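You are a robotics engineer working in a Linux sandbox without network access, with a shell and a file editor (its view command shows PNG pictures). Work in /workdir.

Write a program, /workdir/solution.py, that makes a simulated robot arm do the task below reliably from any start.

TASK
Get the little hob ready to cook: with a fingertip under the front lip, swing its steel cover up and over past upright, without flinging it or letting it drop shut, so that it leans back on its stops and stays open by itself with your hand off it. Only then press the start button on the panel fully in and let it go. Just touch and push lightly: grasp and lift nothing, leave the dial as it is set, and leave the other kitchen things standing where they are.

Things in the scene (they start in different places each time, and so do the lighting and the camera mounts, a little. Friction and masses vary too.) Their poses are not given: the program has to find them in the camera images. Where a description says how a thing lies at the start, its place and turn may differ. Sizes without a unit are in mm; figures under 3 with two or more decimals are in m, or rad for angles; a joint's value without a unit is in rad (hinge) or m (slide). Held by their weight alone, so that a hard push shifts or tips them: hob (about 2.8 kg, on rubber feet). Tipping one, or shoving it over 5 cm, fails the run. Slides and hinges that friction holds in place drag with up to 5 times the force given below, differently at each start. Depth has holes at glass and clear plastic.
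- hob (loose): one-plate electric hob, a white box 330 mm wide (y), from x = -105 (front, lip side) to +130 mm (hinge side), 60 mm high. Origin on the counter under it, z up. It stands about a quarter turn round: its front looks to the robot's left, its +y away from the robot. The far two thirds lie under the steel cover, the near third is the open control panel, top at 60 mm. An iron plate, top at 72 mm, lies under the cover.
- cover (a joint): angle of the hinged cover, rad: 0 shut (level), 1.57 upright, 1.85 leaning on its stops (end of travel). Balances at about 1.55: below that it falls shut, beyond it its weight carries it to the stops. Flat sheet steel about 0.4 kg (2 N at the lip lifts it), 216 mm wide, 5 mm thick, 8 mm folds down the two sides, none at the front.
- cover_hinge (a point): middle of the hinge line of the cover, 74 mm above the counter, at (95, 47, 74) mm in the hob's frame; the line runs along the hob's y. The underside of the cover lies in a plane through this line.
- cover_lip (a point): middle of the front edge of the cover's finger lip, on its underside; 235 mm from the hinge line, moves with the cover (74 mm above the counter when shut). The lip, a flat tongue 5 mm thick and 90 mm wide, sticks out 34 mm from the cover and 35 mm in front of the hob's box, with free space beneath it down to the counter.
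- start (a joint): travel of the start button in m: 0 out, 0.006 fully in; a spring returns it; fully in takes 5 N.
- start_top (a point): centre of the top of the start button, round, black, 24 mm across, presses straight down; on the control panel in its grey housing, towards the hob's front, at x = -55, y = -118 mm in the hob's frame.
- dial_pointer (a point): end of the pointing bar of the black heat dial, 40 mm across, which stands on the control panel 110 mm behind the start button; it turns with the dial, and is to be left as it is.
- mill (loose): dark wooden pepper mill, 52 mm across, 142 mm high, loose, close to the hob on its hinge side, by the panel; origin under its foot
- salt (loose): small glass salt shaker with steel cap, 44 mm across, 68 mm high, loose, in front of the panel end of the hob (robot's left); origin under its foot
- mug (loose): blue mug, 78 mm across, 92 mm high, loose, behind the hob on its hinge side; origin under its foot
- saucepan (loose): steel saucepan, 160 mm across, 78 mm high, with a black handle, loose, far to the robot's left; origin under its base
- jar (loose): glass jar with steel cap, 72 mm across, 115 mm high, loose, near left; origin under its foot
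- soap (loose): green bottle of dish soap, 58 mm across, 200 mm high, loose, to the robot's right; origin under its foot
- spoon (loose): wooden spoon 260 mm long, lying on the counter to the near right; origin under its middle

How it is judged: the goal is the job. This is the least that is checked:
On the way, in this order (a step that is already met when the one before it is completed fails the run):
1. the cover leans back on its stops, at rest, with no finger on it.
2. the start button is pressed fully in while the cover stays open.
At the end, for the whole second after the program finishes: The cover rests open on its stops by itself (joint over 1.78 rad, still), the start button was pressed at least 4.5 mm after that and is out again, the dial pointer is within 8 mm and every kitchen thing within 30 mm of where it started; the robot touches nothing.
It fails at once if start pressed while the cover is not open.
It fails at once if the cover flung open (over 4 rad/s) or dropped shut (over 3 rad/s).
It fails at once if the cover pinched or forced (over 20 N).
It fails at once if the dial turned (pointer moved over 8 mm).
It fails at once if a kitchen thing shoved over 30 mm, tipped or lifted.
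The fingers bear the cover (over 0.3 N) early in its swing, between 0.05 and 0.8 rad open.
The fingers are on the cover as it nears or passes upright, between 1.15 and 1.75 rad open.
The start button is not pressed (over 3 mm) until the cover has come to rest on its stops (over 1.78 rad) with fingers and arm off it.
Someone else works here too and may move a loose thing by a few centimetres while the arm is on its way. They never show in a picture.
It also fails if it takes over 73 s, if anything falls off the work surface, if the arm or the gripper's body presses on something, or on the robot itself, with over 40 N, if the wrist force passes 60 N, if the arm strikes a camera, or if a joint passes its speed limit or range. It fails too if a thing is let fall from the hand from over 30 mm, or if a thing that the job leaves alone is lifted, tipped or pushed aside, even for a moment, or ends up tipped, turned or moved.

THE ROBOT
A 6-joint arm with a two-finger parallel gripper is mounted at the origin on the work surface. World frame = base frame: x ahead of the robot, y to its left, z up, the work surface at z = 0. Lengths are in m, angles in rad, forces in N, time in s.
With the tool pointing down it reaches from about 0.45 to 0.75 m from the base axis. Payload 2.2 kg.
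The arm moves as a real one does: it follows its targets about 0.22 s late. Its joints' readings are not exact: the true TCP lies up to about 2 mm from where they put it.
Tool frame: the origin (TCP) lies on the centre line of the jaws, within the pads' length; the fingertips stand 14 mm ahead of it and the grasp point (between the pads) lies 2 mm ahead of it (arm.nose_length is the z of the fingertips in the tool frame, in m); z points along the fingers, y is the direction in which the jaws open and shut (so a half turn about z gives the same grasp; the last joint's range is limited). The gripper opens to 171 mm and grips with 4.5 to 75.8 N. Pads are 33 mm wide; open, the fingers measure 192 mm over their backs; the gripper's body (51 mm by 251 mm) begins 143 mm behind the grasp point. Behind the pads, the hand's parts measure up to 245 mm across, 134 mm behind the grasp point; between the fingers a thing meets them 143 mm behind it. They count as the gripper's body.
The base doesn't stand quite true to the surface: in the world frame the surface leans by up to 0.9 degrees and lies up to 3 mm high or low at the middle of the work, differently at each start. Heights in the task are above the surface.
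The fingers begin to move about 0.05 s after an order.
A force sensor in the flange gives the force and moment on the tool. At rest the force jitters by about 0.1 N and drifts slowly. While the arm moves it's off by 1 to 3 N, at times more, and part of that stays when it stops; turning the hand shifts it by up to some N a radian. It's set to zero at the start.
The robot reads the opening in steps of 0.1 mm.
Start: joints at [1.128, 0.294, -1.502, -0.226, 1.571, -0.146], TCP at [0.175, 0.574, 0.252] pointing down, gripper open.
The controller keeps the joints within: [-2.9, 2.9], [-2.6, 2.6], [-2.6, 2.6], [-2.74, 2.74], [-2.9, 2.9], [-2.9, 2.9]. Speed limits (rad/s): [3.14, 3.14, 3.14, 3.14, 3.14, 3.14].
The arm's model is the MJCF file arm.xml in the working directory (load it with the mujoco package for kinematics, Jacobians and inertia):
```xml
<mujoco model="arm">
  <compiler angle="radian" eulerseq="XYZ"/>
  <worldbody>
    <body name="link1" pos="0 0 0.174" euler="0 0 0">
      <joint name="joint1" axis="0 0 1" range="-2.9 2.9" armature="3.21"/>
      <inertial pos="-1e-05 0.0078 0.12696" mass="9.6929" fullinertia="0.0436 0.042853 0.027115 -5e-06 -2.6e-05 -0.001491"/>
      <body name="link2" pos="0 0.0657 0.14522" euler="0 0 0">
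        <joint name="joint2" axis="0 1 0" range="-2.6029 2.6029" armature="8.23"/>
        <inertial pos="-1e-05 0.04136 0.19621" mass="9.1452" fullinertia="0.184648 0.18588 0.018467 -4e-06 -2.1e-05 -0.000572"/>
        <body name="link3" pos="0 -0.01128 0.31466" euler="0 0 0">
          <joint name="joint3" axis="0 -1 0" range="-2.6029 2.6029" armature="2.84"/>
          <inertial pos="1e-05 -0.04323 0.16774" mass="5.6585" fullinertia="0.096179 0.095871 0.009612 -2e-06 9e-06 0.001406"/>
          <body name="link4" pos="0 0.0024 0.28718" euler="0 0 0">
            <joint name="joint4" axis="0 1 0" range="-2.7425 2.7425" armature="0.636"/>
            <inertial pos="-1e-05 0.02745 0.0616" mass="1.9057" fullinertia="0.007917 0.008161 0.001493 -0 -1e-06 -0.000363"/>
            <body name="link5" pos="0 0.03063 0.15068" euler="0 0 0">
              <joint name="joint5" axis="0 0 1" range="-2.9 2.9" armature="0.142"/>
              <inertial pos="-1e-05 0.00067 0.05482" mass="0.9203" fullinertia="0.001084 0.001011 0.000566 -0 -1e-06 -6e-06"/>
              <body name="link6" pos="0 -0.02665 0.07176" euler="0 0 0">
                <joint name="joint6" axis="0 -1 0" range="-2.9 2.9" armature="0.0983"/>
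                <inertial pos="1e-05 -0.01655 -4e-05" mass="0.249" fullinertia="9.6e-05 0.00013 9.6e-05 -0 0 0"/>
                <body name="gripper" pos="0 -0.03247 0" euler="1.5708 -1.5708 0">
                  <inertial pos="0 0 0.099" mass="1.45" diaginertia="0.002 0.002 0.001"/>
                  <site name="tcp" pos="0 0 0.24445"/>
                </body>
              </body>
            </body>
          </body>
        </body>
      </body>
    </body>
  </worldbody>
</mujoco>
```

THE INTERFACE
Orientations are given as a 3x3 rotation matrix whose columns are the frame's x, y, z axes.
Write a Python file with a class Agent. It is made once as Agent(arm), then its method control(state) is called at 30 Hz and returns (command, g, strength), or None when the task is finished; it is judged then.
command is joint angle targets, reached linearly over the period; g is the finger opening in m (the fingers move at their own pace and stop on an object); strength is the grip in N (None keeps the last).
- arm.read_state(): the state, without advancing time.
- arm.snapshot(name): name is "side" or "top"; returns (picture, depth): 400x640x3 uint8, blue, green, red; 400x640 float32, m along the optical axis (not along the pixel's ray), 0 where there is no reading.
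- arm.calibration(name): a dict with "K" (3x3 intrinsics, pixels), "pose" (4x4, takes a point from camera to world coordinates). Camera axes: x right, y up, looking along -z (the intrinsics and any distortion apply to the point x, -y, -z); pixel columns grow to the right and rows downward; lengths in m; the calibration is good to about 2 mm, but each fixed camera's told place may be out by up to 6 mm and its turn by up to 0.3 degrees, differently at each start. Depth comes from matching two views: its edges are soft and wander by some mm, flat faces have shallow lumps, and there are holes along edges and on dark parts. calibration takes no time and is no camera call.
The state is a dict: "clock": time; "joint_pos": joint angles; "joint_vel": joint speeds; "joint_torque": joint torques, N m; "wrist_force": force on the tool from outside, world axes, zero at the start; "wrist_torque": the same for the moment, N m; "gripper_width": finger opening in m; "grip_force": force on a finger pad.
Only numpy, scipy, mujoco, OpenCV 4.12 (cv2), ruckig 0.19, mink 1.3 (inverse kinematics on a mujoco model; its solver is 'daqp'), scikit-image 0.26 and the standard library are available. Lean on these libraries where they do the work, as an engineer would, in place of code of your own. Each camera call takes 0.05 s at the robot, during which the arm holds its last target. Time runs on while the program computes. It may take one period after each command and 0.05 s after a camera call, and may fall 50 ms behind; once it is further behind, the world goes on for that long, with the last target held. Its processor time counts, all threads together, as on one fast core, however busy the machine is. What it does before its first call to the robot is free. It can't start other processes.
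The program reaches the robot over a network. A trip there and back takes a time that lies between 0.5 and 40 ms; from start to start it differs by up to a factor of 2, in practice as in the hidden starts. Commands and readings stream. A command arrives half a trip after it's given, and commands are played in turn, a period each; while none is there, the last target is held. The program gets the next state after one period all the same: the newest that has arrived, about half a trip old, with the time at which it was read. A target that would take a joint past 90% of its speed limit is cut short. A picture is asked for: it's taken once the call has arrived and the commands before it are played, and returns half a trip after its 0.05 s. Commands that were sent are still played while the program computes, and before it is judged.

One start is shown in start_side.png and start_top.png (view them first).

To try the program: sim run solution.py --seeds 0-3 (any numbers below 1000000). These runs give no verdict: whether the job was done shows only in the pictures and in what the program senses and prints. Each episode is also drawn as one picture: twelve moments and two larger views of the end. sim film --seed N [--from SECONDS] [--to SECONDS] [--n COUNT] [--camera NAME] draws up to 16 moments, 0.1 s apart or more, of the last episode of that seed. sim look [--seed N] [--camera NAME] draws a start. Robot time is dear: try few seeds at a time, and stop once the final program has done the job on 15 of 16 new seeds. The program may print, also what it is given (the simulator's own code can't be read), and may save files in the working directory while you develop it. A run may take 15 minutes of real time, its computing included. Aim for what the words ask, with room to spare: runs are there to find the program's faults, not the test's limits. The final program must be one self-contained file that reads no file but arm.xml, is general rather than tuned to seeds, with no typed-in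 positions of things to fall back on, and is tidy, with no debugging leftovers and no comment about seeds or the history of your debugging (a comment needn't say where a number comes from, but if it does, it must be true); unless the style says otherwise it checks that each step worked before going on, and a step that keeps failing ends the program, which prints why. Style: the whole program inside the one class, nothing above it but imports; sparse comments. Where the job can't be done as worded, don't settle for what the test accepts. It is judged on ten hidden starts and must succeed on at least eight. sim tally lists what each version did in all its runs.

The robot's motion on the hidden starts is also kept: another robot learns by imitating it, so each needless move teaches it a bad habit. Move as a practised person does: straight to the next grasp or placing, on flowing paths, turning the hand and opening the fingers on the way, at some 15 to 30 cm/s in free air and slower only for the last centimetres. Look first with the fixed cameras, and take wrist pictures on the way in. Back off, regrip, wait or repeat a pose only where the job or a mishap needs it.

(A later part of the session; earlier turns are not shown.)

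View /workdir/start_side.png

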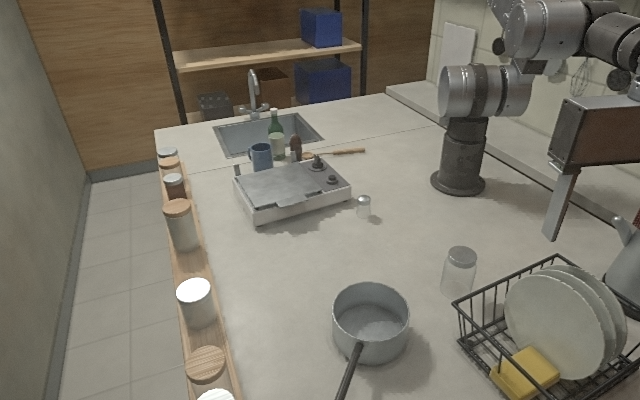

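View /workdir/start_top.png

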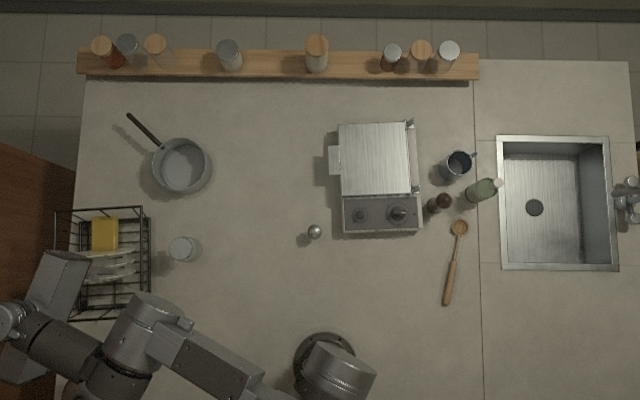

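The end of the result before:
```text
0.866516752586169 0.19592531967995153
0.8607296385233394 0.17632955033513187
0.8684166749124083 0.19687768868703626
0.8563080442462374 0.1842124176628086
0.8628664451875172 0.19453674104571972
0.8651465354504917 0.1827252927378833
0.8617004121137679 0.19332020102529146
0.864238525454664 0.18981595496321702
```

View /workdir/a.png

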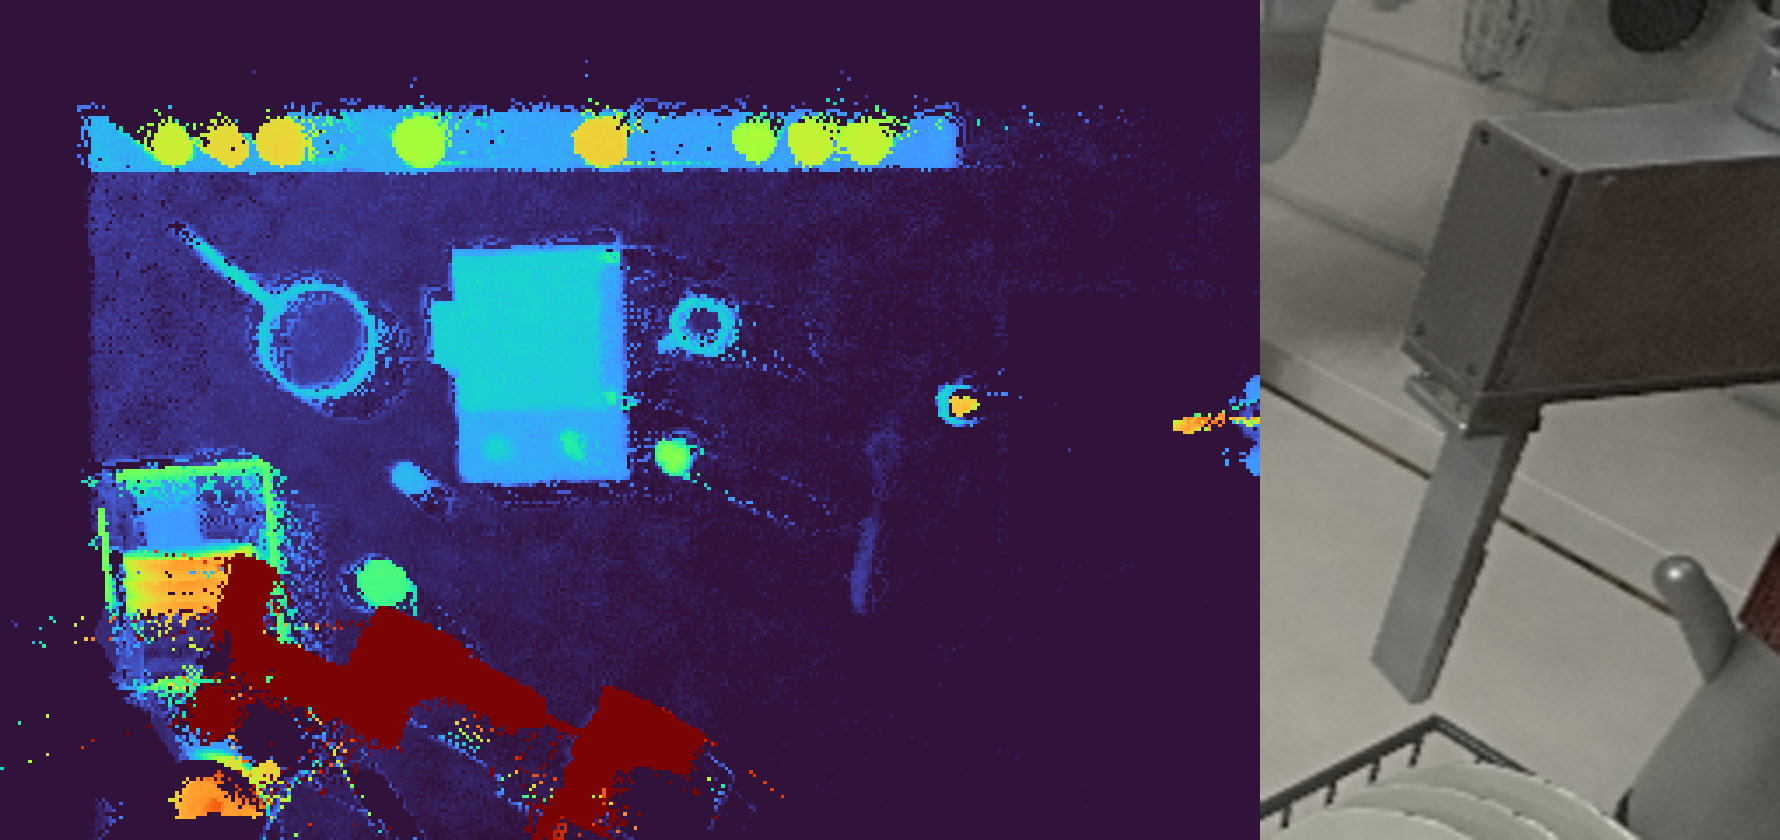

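```bash
cd /workdir; cat > solution.py <<'E'
import itertools

import cv2
import mink
import mujoco
import numpy as np
import ruckig
from scipy.interpolate import BPoly
from scipy.optimize import least_squares
from scipy.spatial.transform import Rotation, Slerp


class Agent:
    """Swings the hob's cover open with shut fingertips, then presses the start button."""

    DT = 1 / 30
    TRIES = 3
    UP = np.array([0.0, 0.0, 1.0])
    WORK_MIDDLE = np.array([0.55, 0.0])

    # Hob frame. Boxes are (low corner, high corner): casing, shut cover, lip.
    HOB = np.array([[[-0.105, -0.165, 0.0], [0.130, 0.165, 0.060]],
                    [[-0.106, -0.061, 0.066], [0.095, 0.155, 0.079]],
                    [[-0.140, 0.002, 0.074], [-0.100, 0.092, 0.079]]])
    HINGE = np.array([0.095, 0.047, 0.074])
    LIP = np.array([-0.140, 0.047, 0.074])
    BUTTON = np.array([-0.055, -0.118, 0.081])

    # Tool axes, origin between the fingertips: shut fingers, gripper body.
    HAND = np.array([[[-0.0165, -0.0105, -0.150], [0.0165, 0.0105, 0.0]],
                     [[-0.0300, -0.1260, -0.260], [0.0300, 0.1260, -0.146]]])

    TUCK = 0.019
    LIP_GAP = 0.013
    GATE_HEIGHT = 0.125
    HOVER = 0.030
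    RELEASE_ANGLE = 1.72
    OPEN_ANGLE = 1.78

    class Failure(Exception):
        pass

    def __init__(self, arm):
        self.arm = arm
        self.model = mujoco.MjModel.from_xml_path("arm.xml")
        self.data = mujoco.MjData(self.model)
        self.config = mink.Configuration(self.model)
        self.task = mink.FrameTask("tcp", "site", position_cost=1.0, orientation_cost=0.3)
        self.limits = [mink.ConfigurationLimit(self.model)]
        self.planes, self.bias = {}, {}
        self.obstacles = np.empty((0, 3))
        self.speed = 0.0
        self.steps = self.job()

    def control(self, state):
        self.state = state
        try:
            command = next(self.steps, None)
        except self.Failure as failure:
            print(f"Stopped: {failure}")
            return None
        return None if command is None else (command, 0.0, 10.0)

    # The job

    def job(self):
        self.config.update(self.state["joint_pos"])
        self.tip, self.turn = self.measured_pose()
        self.find_hob()
        yield from self.open_cover()
        yield from self.press_button()
        print("Done: the cover is open and start was pressed.")

    def open_cover(self):
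        angle = 0.0
        for _ in range(self.TRIES):
            if angle < 1.3:
                yield from self.reach_under_lip()
                if not (yield from self.swing()):
                    continue
            else:
                yield from self.nudge(angle)
            yield from self.go_to_button()
            angle = self.inspect_cover()
            if angle > self.OPEN_ANGLE:
                return
            print(f"The cover stands at {angle:.2f} rad, not on its stops.")
        raise self.Failure("the cover would not stay open on its stops")

    def reach_under_lip(self):
        grip, room = self.choose_grip()
        for _ in range(self.TRIES + 1):
            seat, turn = self.seat(grip)
            yield from self.go_to_gate(seat, turn)
            moved = self.look(("top", "side") if room < 0.06 else ("top",))
            planned = grip
            grip, room = self.choose_grip(planned)
            if moved > 0.008 or grip != planned:
                print("Things have moved; lining up again.")
                continue
            if room <= 0:
                raise self.Failure("there is no room for the hand in front of the lip")
            if self.state["gripper_width"] > 0.004:
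                yield from self.wait(1.0, lambda: self.state["gripper_width"] <= 0.004)
                if self.state["gripper_width"] > 0.004:
                    raise self.Failure("the fingers did not shut")
            seat, turn = self.seat(grip)
            lead = 0.4 * np.linalg.norm(seat - self.tip) * turn[:, 2]
            path = self.curve(self.tip, self.tip + lead, seat - lead, seat)
            if (yield from self.follow(path, turn, 0.15, accel=0.15, guard=7.0)):
                if self.look(("top",)) < 0.006:
                    self.grip = grip
                    return
            print("The fingertips did not get under the lip; backing out.")
            yield from self.follow(self.curve(self.tip, path[0]), turn, 0.15)
            self.look(("top", "side"))
            grip, room = self.choose_grip(grip)
        raise self.Failure("could not get the fingertips under the lip")

    def swing(self):
        path = self.arc(self.RELEASE_ANGLE)
        path += np.linspace(1, 0, len(path))[:, None] ** 4 * (self.tip - path[0])
        if (yield from self.follow(path, self.turn, 0.18, accel=0.16, guard=12.0)):
            return True
        print("The cover resists; letting it down again.")
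        here = np.linalg.norm(path - self.tip, axis=1).argmin()
        yield from self.follow(np.vstack([self.tip, path[here::-1]]), self.turn, 0.10, accel=0.16)
        yield from self.follow(self.curve(self.tip, self.gate(self.tip, self.turn)), self.turn, 0.15)
        self.look(("top", "side"))
        return False

    def nudge(self, angle):
        """Pushes on a cover that has stuck near upright."""
        path = self.arc(self.OPEN_ANGLE, start=angle - 0.25)
        route = self.curve(self.tip, self.tip + 0.1 * self.UP, path[0] - 0.06 * self.axes[:, 0], path[0])
        yield from self.follow(route, self.seat(self.grip)[1], 0.25)
        yield from self.follow(path, self.turn, 0.08, guard=8.0)

    def go_to_gate(self, seat, turn):
        gate = self.gate(seat, turn)
        span = np.linalg.norm(gate - self.tip)
        rise = self.tip + 0.25 * (gate - self.tip) + 0.2 * span * self.UP
        path = self.curve(self.tip, rise, gate - 0.25 * span * turn[:, 2], gate)
        if not (yield from self.follow(path, turn, 0.30, end_speed=0.10 if span > 0.15 else 0.0, guard=20.0)):
            raise self.Failure("the hand met something on its way to the hob")

    def go_to_button(self):
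        side = self.turn[:, 1]
        turn = np.column_stack([np.cross(side, -self.axes[:, 2]), side, -self.axes[:, 2]])
        hover = self.to_world(self.BUTTON + self.HOVER * self.UP)
        path = self.curve(self.tip, self.tip - 0.07 * self.axes[:, 0], hover + 0.11 * self.UP, hover)
        if not (yield from self.follow(path, turn, 0.28, accel=0.4, guard=20.0)):
            raise self.Failure("the hand met something on its way to the button")

    def press_button(self):
        for _ in range(self.TRIES):
            hover = self.to_world(self.BUTTON + self.HOVER * self.UP)
            if np.linalg.norm(hover - self.tip) > 0.003:
                yield from self.follow(self.curve(self.tip, hover), self.turn, 0.15)
            pressed = yield from self.push()
            yield from self.follow(self.curve(self.tip, hover + 0.02 * self.UP), self.turn, 0.15)
            if pressed:
                yield from self.wait(1.0, lambda: self.button_gap() > self.HOVER)
                if self.button_gap() <= self.HOVER:
                    raise self.Failure("the hand did not come off the button")
                return
            print("The button did not go fully in.")
            if self.inspect_cover() <= self.OPEN_ANGLE:
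                raise self.Failure("the cover is no longer on its stops")
        raise self.Failure("the start button would not go in")

    def push(self):
        """Presses down, slower as the load grows; true if it bottomed out after a springy travel."""
        loads, gaps = [], []
        rest = self.state["wrist_force"][2]
        speed = 0.0
        for _ in range(round(6.0 / self.DT)):
            gap = self.button_gap()
            ordered = self.to_hob(self.tip)[2] - self.BUTTON[2]
            if gap > 0.012:
                rest += 0.3 * (self.state["wrist_force"][2] - rest)
            load = self.state["wrist_force"][2] - rest
            loads.append(load)
            gaps.append(gap)
            if load > 8.0:
                free = [g for g, f in zip(gaps, loads) if f < 1.0]
                return free[-1] - gap > 0.0035
            if gap < -0.018:
                break
            wanted = np.interp(ordered, [0.004, 0.020], [0.015, 0.06]) * np.interp(load, [1.0, 5.0], [1.0, 0.25])
            speed = min(wanted, speed + 0.4 * self.DT)
            yield self.solve(self.tip - speed * self.DT * self.axes[:, 2], self.turn)
        return False

    def button_gap(self):
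        return self.to_hob(self.measured_pose()[0])[2] - self.BUTTON[2]

    # Planning. A grip is the hand's (yaw, pitch) against the hob and its shift along the lip.

    def seat(self, grip):
        """Hand pose with the fingertips' leading corner tucked under the lip, not yet touching."""
        yaw, pitch, shift = grip
        turn = Rotation.from_euler("ZY", [yaw, np.pi / 2 + pitch]).as_matrix()
        drop = self.TUCK * np.tan(pitch) / np.cos(yaw) + self.LIP_GAP
        corner = self.LIP + [self.TUCK, shift + 0.5 * self.TUCK * np.tan(yaw), -drop]
        tip = corner - self.leading_corner(turn) * [1, 0, 1]
        return self.to_world(tip), self.axes @ turn

    def leading_corner(self, turn):
        return turn @ (np.sign(turn[0]) * self.HAND[0, 1])

    def gate(self, seat, turn):
        """The point on the fingers' line of entry from which they still clear the hob."""
        return seat + turn[:, 2] * (self.GATE_HEIGHT - self.to_hob(seat)[2]) / turn[2, 2]

    def arc(self, end, start=None):
        """Fingertip path about the hinge; it draws further onto the cover once past the first steep part."""
        seat, turn = self.seat(self.grip)
        corner = self.leading_corner(self.axes.T @ turn)
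        x, y, z = self.to_hob(seat) + corner - self.HINGE
        angles = np.linspace(np.arctan2(z, -x) if start is None else start, end, 80)
        radius = np.interp(angles, [np.arctan2(z, -x), 0.0, 0.7, 1.3], [np.hypot(x, z), -x, -x, -x - 0.012])
        arc = np.column_stack([-radius * np.cos(angles), np.full(80, y), radius * np.sin(angles)])
        return self.to_world(arc + self.HINGE - corner)

    def choose_grip(self, current=None):
        """The squarest grip that the arm reaches in comfort and that clears the things around."""
        near = self.obstacles[np.linalg.norm(self.obstacles - self.to_world(self.LIP), axis=1) < 0.35]

        def rate(grip):
            seat, turn = self.seat(grip)
            gaps = self.box_distance((near - seat) @ turn, self.HAND)
            room = np.partition(gaps, 3)[3] if len(gaps) > 3 else np.inf
            bends = [self.elbow_bend(point, turn) for point in (seat, self.gate(seat, turn))]
            floor = self.to_hob(seat)[2] - self.HAND[0, 1, 0] * np.cos(grip[1])
            cost = (abs(grip[0]) + 2 * (grip[1] - 0.7) + 15 * abs(grip[2])
                    + 120 * max(0, 0.025 - room) + 200 * max(0, 0.014 - floor)
                    + 5 * max(0, 0.85 - min(bends)) + 5 * max(0, max(bends) - 2.2))
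            return (cost if min(bends) > 0.4 else np.inf), room, min(bends)

        if current is not None:
            _, room, bend = rate(current)
            if room > 0.012 and bend > 0.6:
                return current, room
        grips = itertools.product(np.arange(-3, 7) * 0.125, (0.7, 0.8, 0.9), (-0.02, 0.0, 0.02))
        (cost, room, _), grip = min((rate(grip), grip) for grip in grips)
        if not np.isfinite(cost):
            raise self.Failure("the lip is out of reach")
        return grip, room

    def elbow_bend(self, tip, turn):
        """How far the elbow is from straight in this pose; 0 when it is out of reach."""
        link = self.model.body_pos
        wrist = tip - turn[:, 2] * (self.arm.nose_length + self.model.site_pos[0, 2] - link[6:8, 1].sum())
        base = np.arctan2(wrist[1], wrist[0]) - np.arcsin(link[2:6, 1].sum() / np.hypot(*wrist[:2]))
        across = np.array([-np.sin(base), np.cos(base), 0.0])
        out = np.cross(turn[:, 2], across)
        span = wrist - link[5:7, 2].sum() * out / np.linalg.norm(out) - link[1:3, 2].sum() * self.UP
        upper, fore = link[3:5, 2]
        cosine = (span @ span - (span @ across) ** 2 - upper ** 2 - fore ** 2) / (2 * upper * fore)
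        return np.arccos(np.clip(cosine, -1, 1))

    # Motion

    @staticmethod
    def curve(*points):
        return BPoly(np.array(points)[:, None], [0, 1])(np.linspace(0, 1, 80))

    def follow(self, path, turn, speed, accel=0.6, end_speed=0.0, guard=np.inf):
        """Runs the fingertips along a path while turning the hand; false if a force stopped it."""
        along = np.r_[0, np.cumsum(np.linalg.norm(np.diff(path, axis=0), axis=1))]
        turns = Rotation.from_matrix([self.turn, turn])
        length = max(along[-1], 0.3 * (turns[1] * turns[0].inv()).magnitude(), 1e-4)
        slerp = Slerp([0, 1], turns)
        motion, profile = ruckig.InputParameter(1), ruckig.Trajectory(1)
        motion.current_position, motion.target_position = [0.0], [length]
        motion.current_velocity = [min(self.speed, np.sqrt(accel * length))]
        motion.target_velocity = [end_speed]
        motion.max_velocity, motion.max_acceleration, motion.max_jerk = [speed], [accel], [3.0]
        ruckig.Ruckig(1).calculate(motion, profile)
        rest = self.state["wrist_force"].copy()
        self.speed = 0.0
        for time in np.linspace(0, profile.duration, round(profile.duration / self.DT) + 2)[1:]:
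            if np.linalg.norm(self.state["wrist_force"] - rest) > guard:
                yield self.solve(*self.measured_pose())
                return False
            share = np.clip(profile.at_time(time)[0][0] / length, 0, 1)
            tip = np.array([np.interp(share * along[-1], along, column) for column in path.T])
            yield self.solve(tip, slerp(share * share * (3 - 2 * share)).as_matrix())
        self.speed = end_speed
        return True

    def wait(self, seconds, done):
        self.speed = 0.0
        for _ in range(round(seconds / self.DT)):
            if done():
                return
            yield self.solve(self.tip, self.turn)

    def solve(self, tip, turn):
        tcp = tip - self.arm.nose_length * turn[:, 2]
        self.task.set_target(mink.SE3.from_rotation_and_translation(mink.SO3.from_matrix(turn), tcp))
        for _ in range(3):
            step = mink.solve_ik(self.config, [self.task], 1.0, "daqp", damping=1e-5, limits=self.limits)
            self.config.integrate_inplace(step, 1.0)
        if np.linalg.norm(self.task.compute_error(self.config)[:3]) > 0.01:
            raise self.Failure("the path leaves the arm's reach")
        self.tip, self.turn = tip, turn
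        return self.config.q

    def measured_pose(self):
        self.data.qpos[:] = self.state["joint_pos"]
        mujoco.mj_kinematics(self.model, self.data)
        turn = self.data.site_xmat[0].reshape(3, 3).copy()
        return self.data.site_xpos[0] + self.arm.nose_length * turn[:, 2], turn

    # Perception. A hob pose is (x, y, yaw); clouds hold heights above the counter.

    def find_hob(self):
        clouds = {name: self.cloud(name) for name in ("top", "side")}
        top = clouds["top"]
        raised = (top[..., 2] > 0.045) & (top[..., 2] < 0.095)
        raised &= np.linalg.norm(top[..., :2] - self.WORK_MIDDLE, axis=2) < 0.45
        raised = cv2.medianBlur(raised.astype(np.uint8), 5)
        width = cv2.distanceTransform(raised, cv2.DIST_L2, 5)
        guess = np.r_[np.nanmean(top[width >= 0.9 * width.max()][:, :2], axis=0), -np.pi / 2]
        poses = {"top": self.fit(top, guess, self.HOB, turn_range=0.7)}
        if poses["top"] is None:
            raise self.Failure("the hob was not found")
        poses["side"] = self.fit(clouds["side"], poses["top"], self.HOB)
        if poses["side"] is None or np.linalg.norm((poses["side"] - poses["top"])[:2]) > 0.025:
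            raise self.Failure("the cameras disagree on where the hob is")
        # The cameras' errors are independent, so the mean is the truth that later looks are tied to.
        pose = np.mean(list(poses.values()), axis=0)
        self.bias = {name: poses[name] - pose for name in poses}
        self.counter = np.mean(list(self.planes.values()), axis=0) * [1, 1, 0.3]
        self.place_hob(pose)
        for name, cloud in clouds.items():
            self.note_obstacles(cloud, name)

    def look(self, names):
        """Finds the shut hob again and returns how far its lip has moved."""
        clouds = {name: self.cloud(name) for name in names}
        before = self.to_world(self.LIP)
        self.place_hob(self.relocate(clouds, self.HOB))
        for name, cloud in clouds.items():
            self.note_obstacles(cloud, name)
        return np.linalg.norm(self.to_world(self.LIP) - before)

    def inspect_cover(self):
        """Returns the cover's angle, 0 if it is not standing, and follows the hob if that has moved."""
        cloud = self.cloud("side", tall=np.inf)
        pose = self.relocate({"side": cloud}, self.HOB[:1])
        if np.abs((pose - self.pose) * [1, 1, 0.13]).max() > 0.005:
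            self.place_hob(pose)
        x, y, z = (self.local(cloud[cloud[..., 2] > 0.15], self.pose + self.bias["side"]) - self.HINGE).T
        angles = np.arctan2(z, -x)[(np.abs(y) < 0.09) & (np.hypot(x, z) < 0.19)]
        angles = angles[(angles > 1.3) & (angles < 2.05)]
        return np.median(angles) if len(angles) > 150 else 0.0

    def relocate(self, clouds, boxes):
        fits = {name: self.fit(cloud, self.pose + self.bias[name], boxes) for name, cloud in clouds.items()}
        poses = [pose - self.bias[name] for name, pose in fits.items() if pose is not None]
        if not poses:
            raise self.Failure("the hob is lost from view")
        return np.mean(poses, axis=0)

    def cloud(self, name, tall=0.17):
        """A point for each pixel; NaN at holes, at the hand, and in and around anything taller than tall."""
        _, depth = self.arm.snapshot(name)
        camera = self.arm.calibration(name)
        K, pose = camera["K"].astype(np.float32), camera["pose"].astype(np.float32)
        rows, columns = np.indices(depth.shape, dtype=np.float32, sparse=True)
        rays = cv2.merge([(columns - K[0, 2]) / K[0, 0] * depth, (K[1, 2] - rows) / K[1, 1] * depth, -depth])
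        cloud = cv2.transform(rays, pose[:3])
        if name not in self.planes:
            self.planes[name] = self.fit_counter(cloud[::3, ::3].reshape(-1, 3))
        cloud[..., 2] -= self.plane_height(self.planes[name], cloud[..., 0], cloud[..., 1])
        hidden = ((cloud[..., 2] > tall) & (depth > 0)).astype(np.uint8)
        tip, turn = self.measured_pose()
        for box in self.HAND:
            corners = (np.array(list(itertools.product(*box.T))) @ turn.T + tip - pose[:3, 3]) @ pose[:3, :3]
            pixels = (corners * [1, -1, -1]) @ K.T
            cv2.fillConvexPoly(hidden, cv2.convexHull((pixels[:, :2] / pixels[:, 2:]).astype(np.int32)), 1)
        cloud[(cv2.dilate(hidden, np.ones((13, 13), np.uint8)) > 0) | (depth <= 0)] = np.nan
        return cloud

    def fit_counter(self, points):
        offsets = points[:, :2] - self.WORK_MIDDLE
        keep = (np.abs(offsets) < [0.28, 0.35]).all(axis=1) & (np.abs(points[:, 2]) < 0.03)
        if keep.sum() < 200:
            raise self.Failure("the counter is not in view")
        terms, heights = np.c_[offsets[keep], np.ones(keep.sum())], points[keep, 2]
        flat = np.ones(len(heights), bool)
        for band in (0.012, 0.007, 0.006, 0.006):
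            plane = np.linalg.lstsq(terms[flat], heights[flat], rcond=None)[0]
            flat = np.abs(terms @ plane - heights) < band
        return plane

    def fit(self, cloud, guess, boxes, turn_range=0.2):
        """Fits the boxes to the cloud by a coarse search and a robust refinement; None if they don't fit."""
        points = cloud[(cloud[..., 2] > 0.015) & (cloud[..., 2] < boxes[:, 1, 2].max() + 0.008)]
        points = points[np.linalg.norm(points[:, :2] - guess[:2], axis=1) < 0.29]
        if len(points) < 600:
            return None
        points = points[np.random.default_rng(0).permutation(len(points))]

        def distance(pose, sample):
            return self.box_distance(self.local(sample, pose), boxes)

        shifts = np.linspace(-0.06, 0.06, 7)
        turns = np.arange(-turn_range, turn_range + 0.01, 0.1)
        poses = guess + np.array(list(itertools.product(shifts, shifts, turns)))
        pose = poses[np.minimum(np.abs(distance(poses, points[:250])), 0.012).sum(axis=1).argmin()]
        for band, scale, count in ((0.03, 0.006, 600), (0.015, 0.003, 4000)):
            sample = points[:count][distance(pose, points[:count]) < band]
            pose = least_squares(distance, pose, args=(sample,), loss="cauchy", f_scale=scale,
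                                 x_scale=[1, 1, 6], ftol=1e-4, max_nfev=15).x
        on_hob = np.abs(distance(pose, sample)) < 0.006
        return pose if on_hob.sum() > 500 and on_hob.mean() > 0.6 else None

    def note_obstacles(self, cloud, name):
        """Adds what stands in front of the hob to the things that the hand must clear."""
        points = self.local(cloud[cloud[..., 2] > 0.03], self.pose + self.bias[name])
        points = points[(points[:, 0] < -0.12) & (np.linalg.norm(points - self.LIP, axis=1) < 0.35)]
        points = points[self.box_distance(points * [1, 1, 0], self.HOB * [1, 1, 0]) > 0.018]
        cells = np.round(points / 0.006)
        _, first = np.unique(cells @ [1e6, 1e3, 1], return_index=True)
        self.obstacles = np.vstack([self.obstacles, self.to_world(points[first])])

    def place_hob(self, pose):
        self.pose = pose
        self.origin = np.r_[pose[:2], self.plane_height(self.counter, *pose[:2])]
        self.axes = Rotation.from_euler("XYZ", [self.counter[1], -self.counter[0], pose[2]]).as_matrix()

    def plane_height(self, plane, x, y):
        return plane[0] * (x - self.WORK_MIDDLE[0]) + plane[1] * (y - self.WORK_MIDDLE[1]) + plane[2]

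    def to_world(self, points):
        return points @ self.axes.T + self.origin

    def to_hob(self, points):
        return (points - self.origin) @ self.axes

    @staticmethod
    def local(points, pose):
        """Cloud points in the frame of a hob pose, or of each of several."""
        x, y, yaw = pose.T[..., None]
        dx, dy, cos, sin = points[:, 0] - x, points[:, 1] - y, np.cos(yaw), np.sin(yaw)
        return np.stack(np.broadcast_arrays(cos * dx + sin * dy, cos * dy - sin * dx, points[:, 2]), axis=-1)

    @staticmethod
    def box_distance(points, boxes):
        """Signed distance to the nearest of the boxes."""
        nearest = np.inf
        for low, high in boxes:
            x, y, z = (np.abs(points[..., i] - (low[i] + high[i]) / 2) - (high[i] - low[i]) / 2 for i in range(3))
            outside = np.sqrt(np.maximum(x, 0) ** 2 + np.maximum(y, 0) ** 2 + np.maximum(z, 0) ** 2)
            nearest = np.minimum(nearest, outside + np.minimum(np.maximum(np.maximum(x, y), z), 0))
        return nearest
E
cat > off.py <<'E'
import pickle,numpy as np,time,sys
from solution import Agent
np.set_printoptions(precision=3,suppress=True,linewidth=170)
class Arm:
    nose_length=.014
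    def __init__(s,d):s.d=d;s.k=0
    def snapshot(s,n):s.k+=1;return s.d[n][int(s.k>2)]
    def calibration(s,n):return s.d[n+"_cal"]
for i in range(8):
    d=pickle.load(open(f"data/g{i}.pkl","rb"));a=Agent(Arm(d));st=dict(d["state"]);st["gripper_width"]=0
    a.inspect_cover=lambda:1.85
    Q=[];T=[]
    while 1:
        t=time.process_time();c=a.control(st);T.append(time.process_time()-t)
        if c is None:break
        st["joint_pos"]=c[0].copy();Q.append(c[0].copy())
        g=a.button_gap();st["wrist_force"]=np.array([0,0,max(0,-g)*833+max(0,-g-.006)*1e4])*(a.turn[2,2]<-.99)
    Q=np.array(Q);print(i,a.pose,np.array(a.grip),"room",round(a.choose_grip(a.grip)[1],3),len(a.obstacles),len(Q)/30,"cpu",np.sort(T)[::-1][:5]);print("  ",Q.min(0),Q.max(0),abs(np.diff(Q,axis=0)).max(0)*30)
E
OMP_NUM_THREADS=1 OPENBLAS_NUM_THREADS=1 python3 off.py
```

```text
Done: the cover is open and start was pressed.
0 [ 0.606 -0.14  -1.943] [0.5 0.7 0. ] room 0.036 6959 12.666666666666666 cpu [0.085 0.025 0.013 0.001 0.001]
   [-0.267  0.166 -2.107 -1.106  0.71  -2.041] [ 1.128  1.107 -0.813  0.4    1.58  -0.146] [0.434 0.594 0.578 0.855 1.137 0.538]
Done: the cover is open and start was pressed.
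1 [ 0.573 -0.034 -1.297] [0.  0.7 0. ] room 0.086 2878 11.933333333333334 cpu [0.074 0.017 0.016 0.001 0.001]
   [-0.224 -0.034 -2.352 -0.978  0.705 -2.074] [ 1.128  0.871 -1.089  0.304  1.571 -0.146] [0.517 0.813 0.599 0.845 1.157 0.619]
Done: the cover is open and start was pressed.
2 [ 0.593  0.002 -1.774] [0.5 0.7 0. ] room 0.036 9751 12.166666666666666 cpu [0.068 0.028 0.016 0.001 0.001]
   [-0.027  0.087 -2.211 -1.066  0.709 -1.951] [ 1.128  1.05  -0.732  0.415  1.583 -0.146] [0.396 0.587 0.787 0.854 1.155 0.588]
Things have moved; lining up again.
Things have moved; lining up again.
Things have moved; lining up again.
Things have moved; lining up again.
Stopped: could not get the fingertips under the lip
Traceback (most recent call last):
  File "/workdir/off.py", line 18, in <module>
    Q=np.array(Q);print(i,a.pose,np.array(a.grip),"room",round(a.choose_grip(a.grip)[1],3),len(a.obstacles),len(Q)/30,"cpu",np.sort(T)[::-1][:5]);print("  ",Q.min(0),Q.max(0),abs(np.diff(Q,axis=0)).max(0)*30)
                                          ^^^^^^
AttributeError: 'Agent' object has no attribute 'grip'
```

```bash
cd /workdir; cat > o2.py <<'E'
exec(open("off.py").read().split("for i in")[0])
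import cv2
ims=[]
for i in range(8):
    d=pickle.load(open(f"data/g{i}.pkl","rb"));a=Agent(Arm(d));a.state=d["state"];a.find_hob();g=a.choose_grip()
    P=a.to_hob(a.obstacles)
    print(i,a.pose,a.bias,g,a.look(("top",)),a.look(("side",)),a.choose_grip(g[0]))
    im=np.zeros((450,450,3),np.uint8)
    for p in P[np.argsort(P[:,2])]:cv2.circle(im,(int((p[0]+.4)*1000),int((.25-p[1])*1000)),2,cv2.applyColorMap(np.uint8([[p[2]/.17*255]]),cv2.COLORMAP_TURBO)[0,0].tolist(),-1)
    for b in a.HOB:cv2.rectangle(im,(int(b[0,0]*1e3+400),int(250-b[0,1]*1e3)),(int(b[1,0]*1e3+400),int(250-b[1,1]*1e3)),(255,255,255))
    ims.append(im)
cv2.imwrite("a.png",np.vstack([np.hstack(ims[:4]),np.hstack(ims[4:])]))
E
python3 o2.py | sed 's/np.float64//g'
```

View /workdir/a.png

```text
0 [ 0.606 -0.139 -1.95 ] {'top': array([ 0.002,  0.001, -0.004]), 'side': array([-0.002, -0.001,  0.004])} (((0.5), 0.7, 0.0), (0.03956338457881588)) 0.0012367009813767853 0.0019888705803848615 (((0.5), 0.7, 0.0), (0.03830884477803362))
1 [ 0.574 -0.035 -1.283] {'top': array([-0.   ,  0.004,  0.004]), 'side': array([ 0.   , -0.004, -0.004])} (((0.0), 0.7, 0.0), (0.08174621440064139)) 0.0017465819146302488 0.0017538664872469665 (((0.0), 0.7, 0.0), (0.08070173571676807))
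2 [ 0.593  0.    -1.79 ] {'top': array([-0.   , -0.002, -0.004]), 'side': array([0.   , 0.002, 0.004])} (((0.5), 0.7, 0.0), (0.03714234065162622)) 0.0033392840543514583 0.0027286400164086015 (((0.5), 0.7, 0.0), (0.03637318738635295))
3 [ 0.595 -0.107 -1.864] {'top': array([-0.002, -0.   , -0.002]), 'side': array([0.002, 0.   , 0.002])} (((0.375), 0.7, 0.0), (0.04398097949640162)) 0.0008549518388363286 0.0014643866014215979 (((0.375), 0.7, 0.0), (0.04219998122211358))
4 [ 0.6   -0.173 -1.319] {'top': array([ 0.001, -0.003,  0.006]), 'side': array([-0.001,  0.003, -0.006])} (((0.0), 0.7, 0.0), (0.09211928654114364)) 0.0008510353433808316 0.0005911789041594702 (((0.0), 0.7, 0.0), (0.09084228708250139))
5 [ 0.55  -0.053 -1.743] {'top': array([ 0.   , -0.   , -0.007]), 'side': array([-0.   ,  0.   ,  0.007])} (((0.25), 0.7, 0.0), (0.07203913346024689)) 0.001153452827908295 0.0010175318456417534 (((0.25), 0.7, 0.0), (0.07162567052753617))
6 [ 0.58   0.14  -1.538] {'top': array([-0.001, -0.001, -0.002]), 'side': array([0.001, 0.001, 0.002])} (((0.25), 0.9, -0.02), (0.022329221856643402)) 0.0002458906946270231 0.0009328583357962605 (((0.25), 0.9, -0.02), (0.020269021293781067))
7 [ 0.568 -0.099 -1.67 ] {'top': array([ 0.001, -0.003,  0.002]), 'side': array([-0.001,  0.003, -0.002])} (((0.125), 0.7, 0.0), (0.08375599826504726)) 9.390525041682839e-05 0.0011278319377202785 (((0.125), 0.7, 0.0), (0.08038384753115767))
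```

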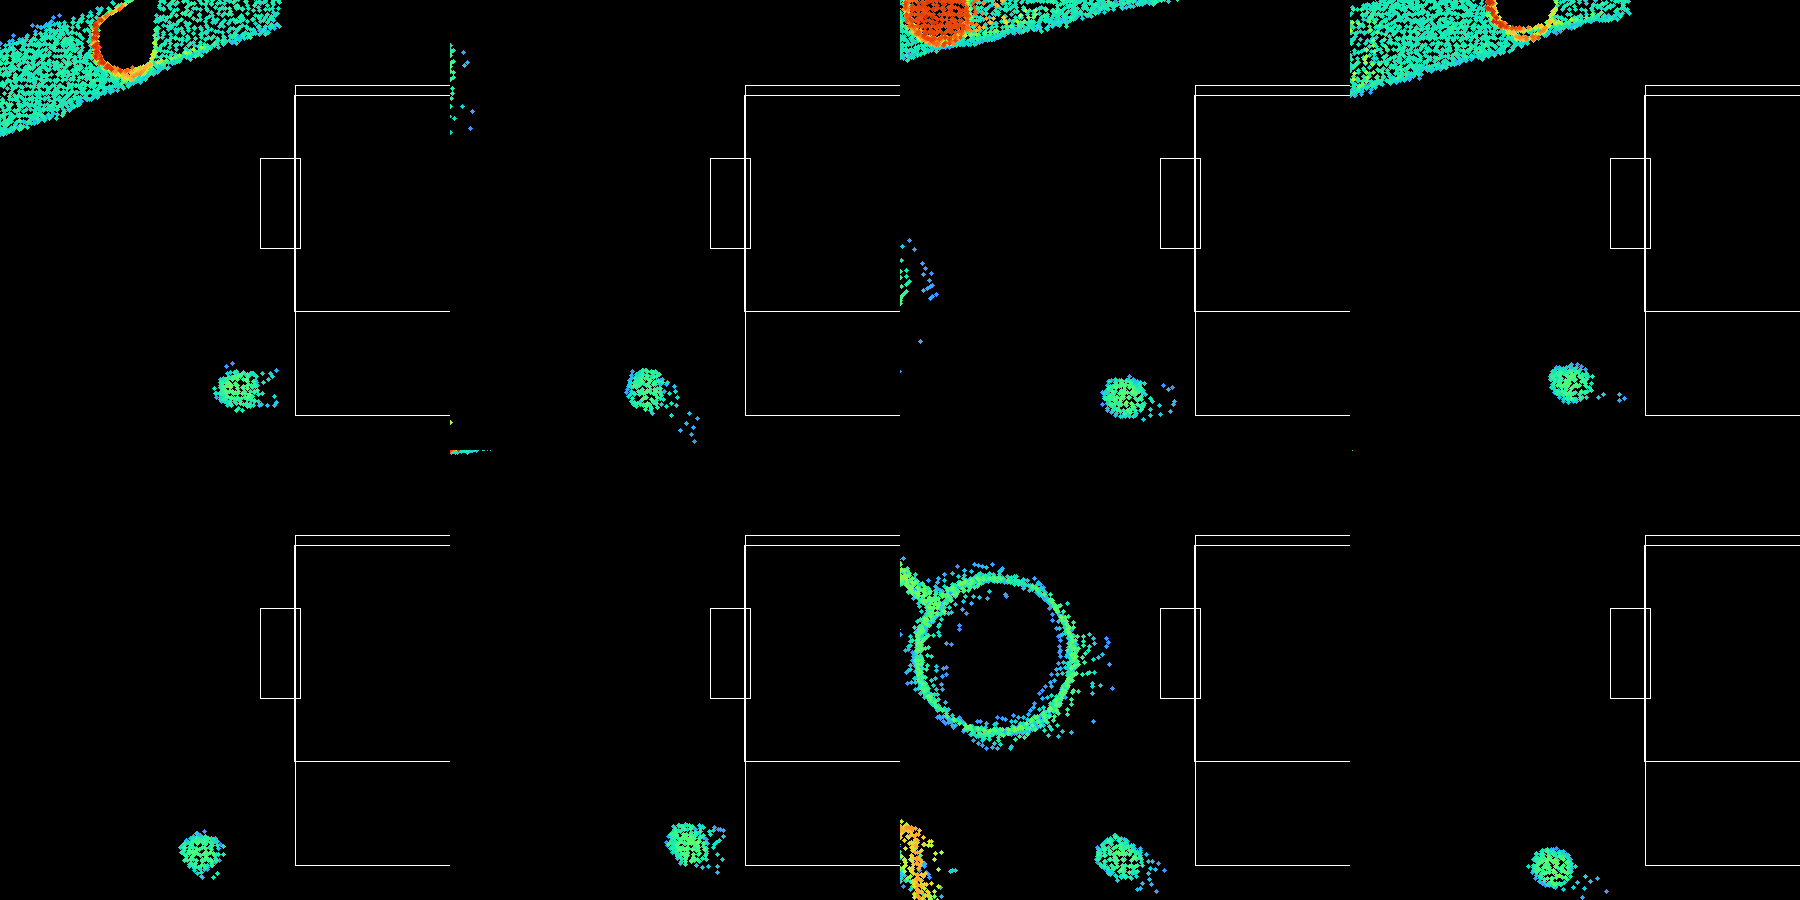

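```bash
cd /workdir; cat > o3.py <<'E'
s=open("off.py").read().replace("range(8)","[3]").replace("    Q=[];T","    f=a.fit\n    def ff(*x,**k):\n        r=f(*x,**k);print('fit',r);return r\n    a.fit=ff\n    cg=a.choose_grip\n    def gg(*x):\n        r=cg(*x);print('grip',r);return r\n    a.choose_grip=gg\n    Q=[];T")
exec(s)
E
python3 o3.py 2>&1| sed 's/np.float64//g' | head -30
```

```text
fit [ 0.593 -0.107 -1.866]
fit [ 0.597 -0.107 -1.862]
grip (((0.375), 0.7, 0.0), (0.04398097949640162))
fit [ 0.592 -0.107 -1.873]
fit [ 0.591 -0.167 -2.157]
grip (((0.5), 0.7, 0.0), (-0.006971694771829703))
Things have moved; lining up again.
fit [ 0.592 -0.107 -1.871]
fit [ 0.571 -0.23  -2.533]
grip (((0.625), 0.7, 0.0), (-0.009292972886477263))
Things have moved; lining up again.
fit [ 0.592 -0.107 -1.862]
fit [ 0.599 -0.107 -1.856]
grip (((0.375), 0.7, 0.0), (0.0003337555472240905))
Things have moved; lining up again.
fit [ 0.593 -0.107 -1.866]
fit [ 0.594 -0.128 -1.756]
grip (((0.25), 0.8, 0.0), (-0.0032402636727481005))
Things have moved; lining up again.
Stopped: could not get the fingertips under the lip
Traceback (most recent call last):
  File "/workdir/o3.py", line 2, in <module>
    exec(s)
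    ~~~~^^^
  File "<string>", line 26, in <module>
AttributeError: 'Agent' object has no attribute 'grip'
```

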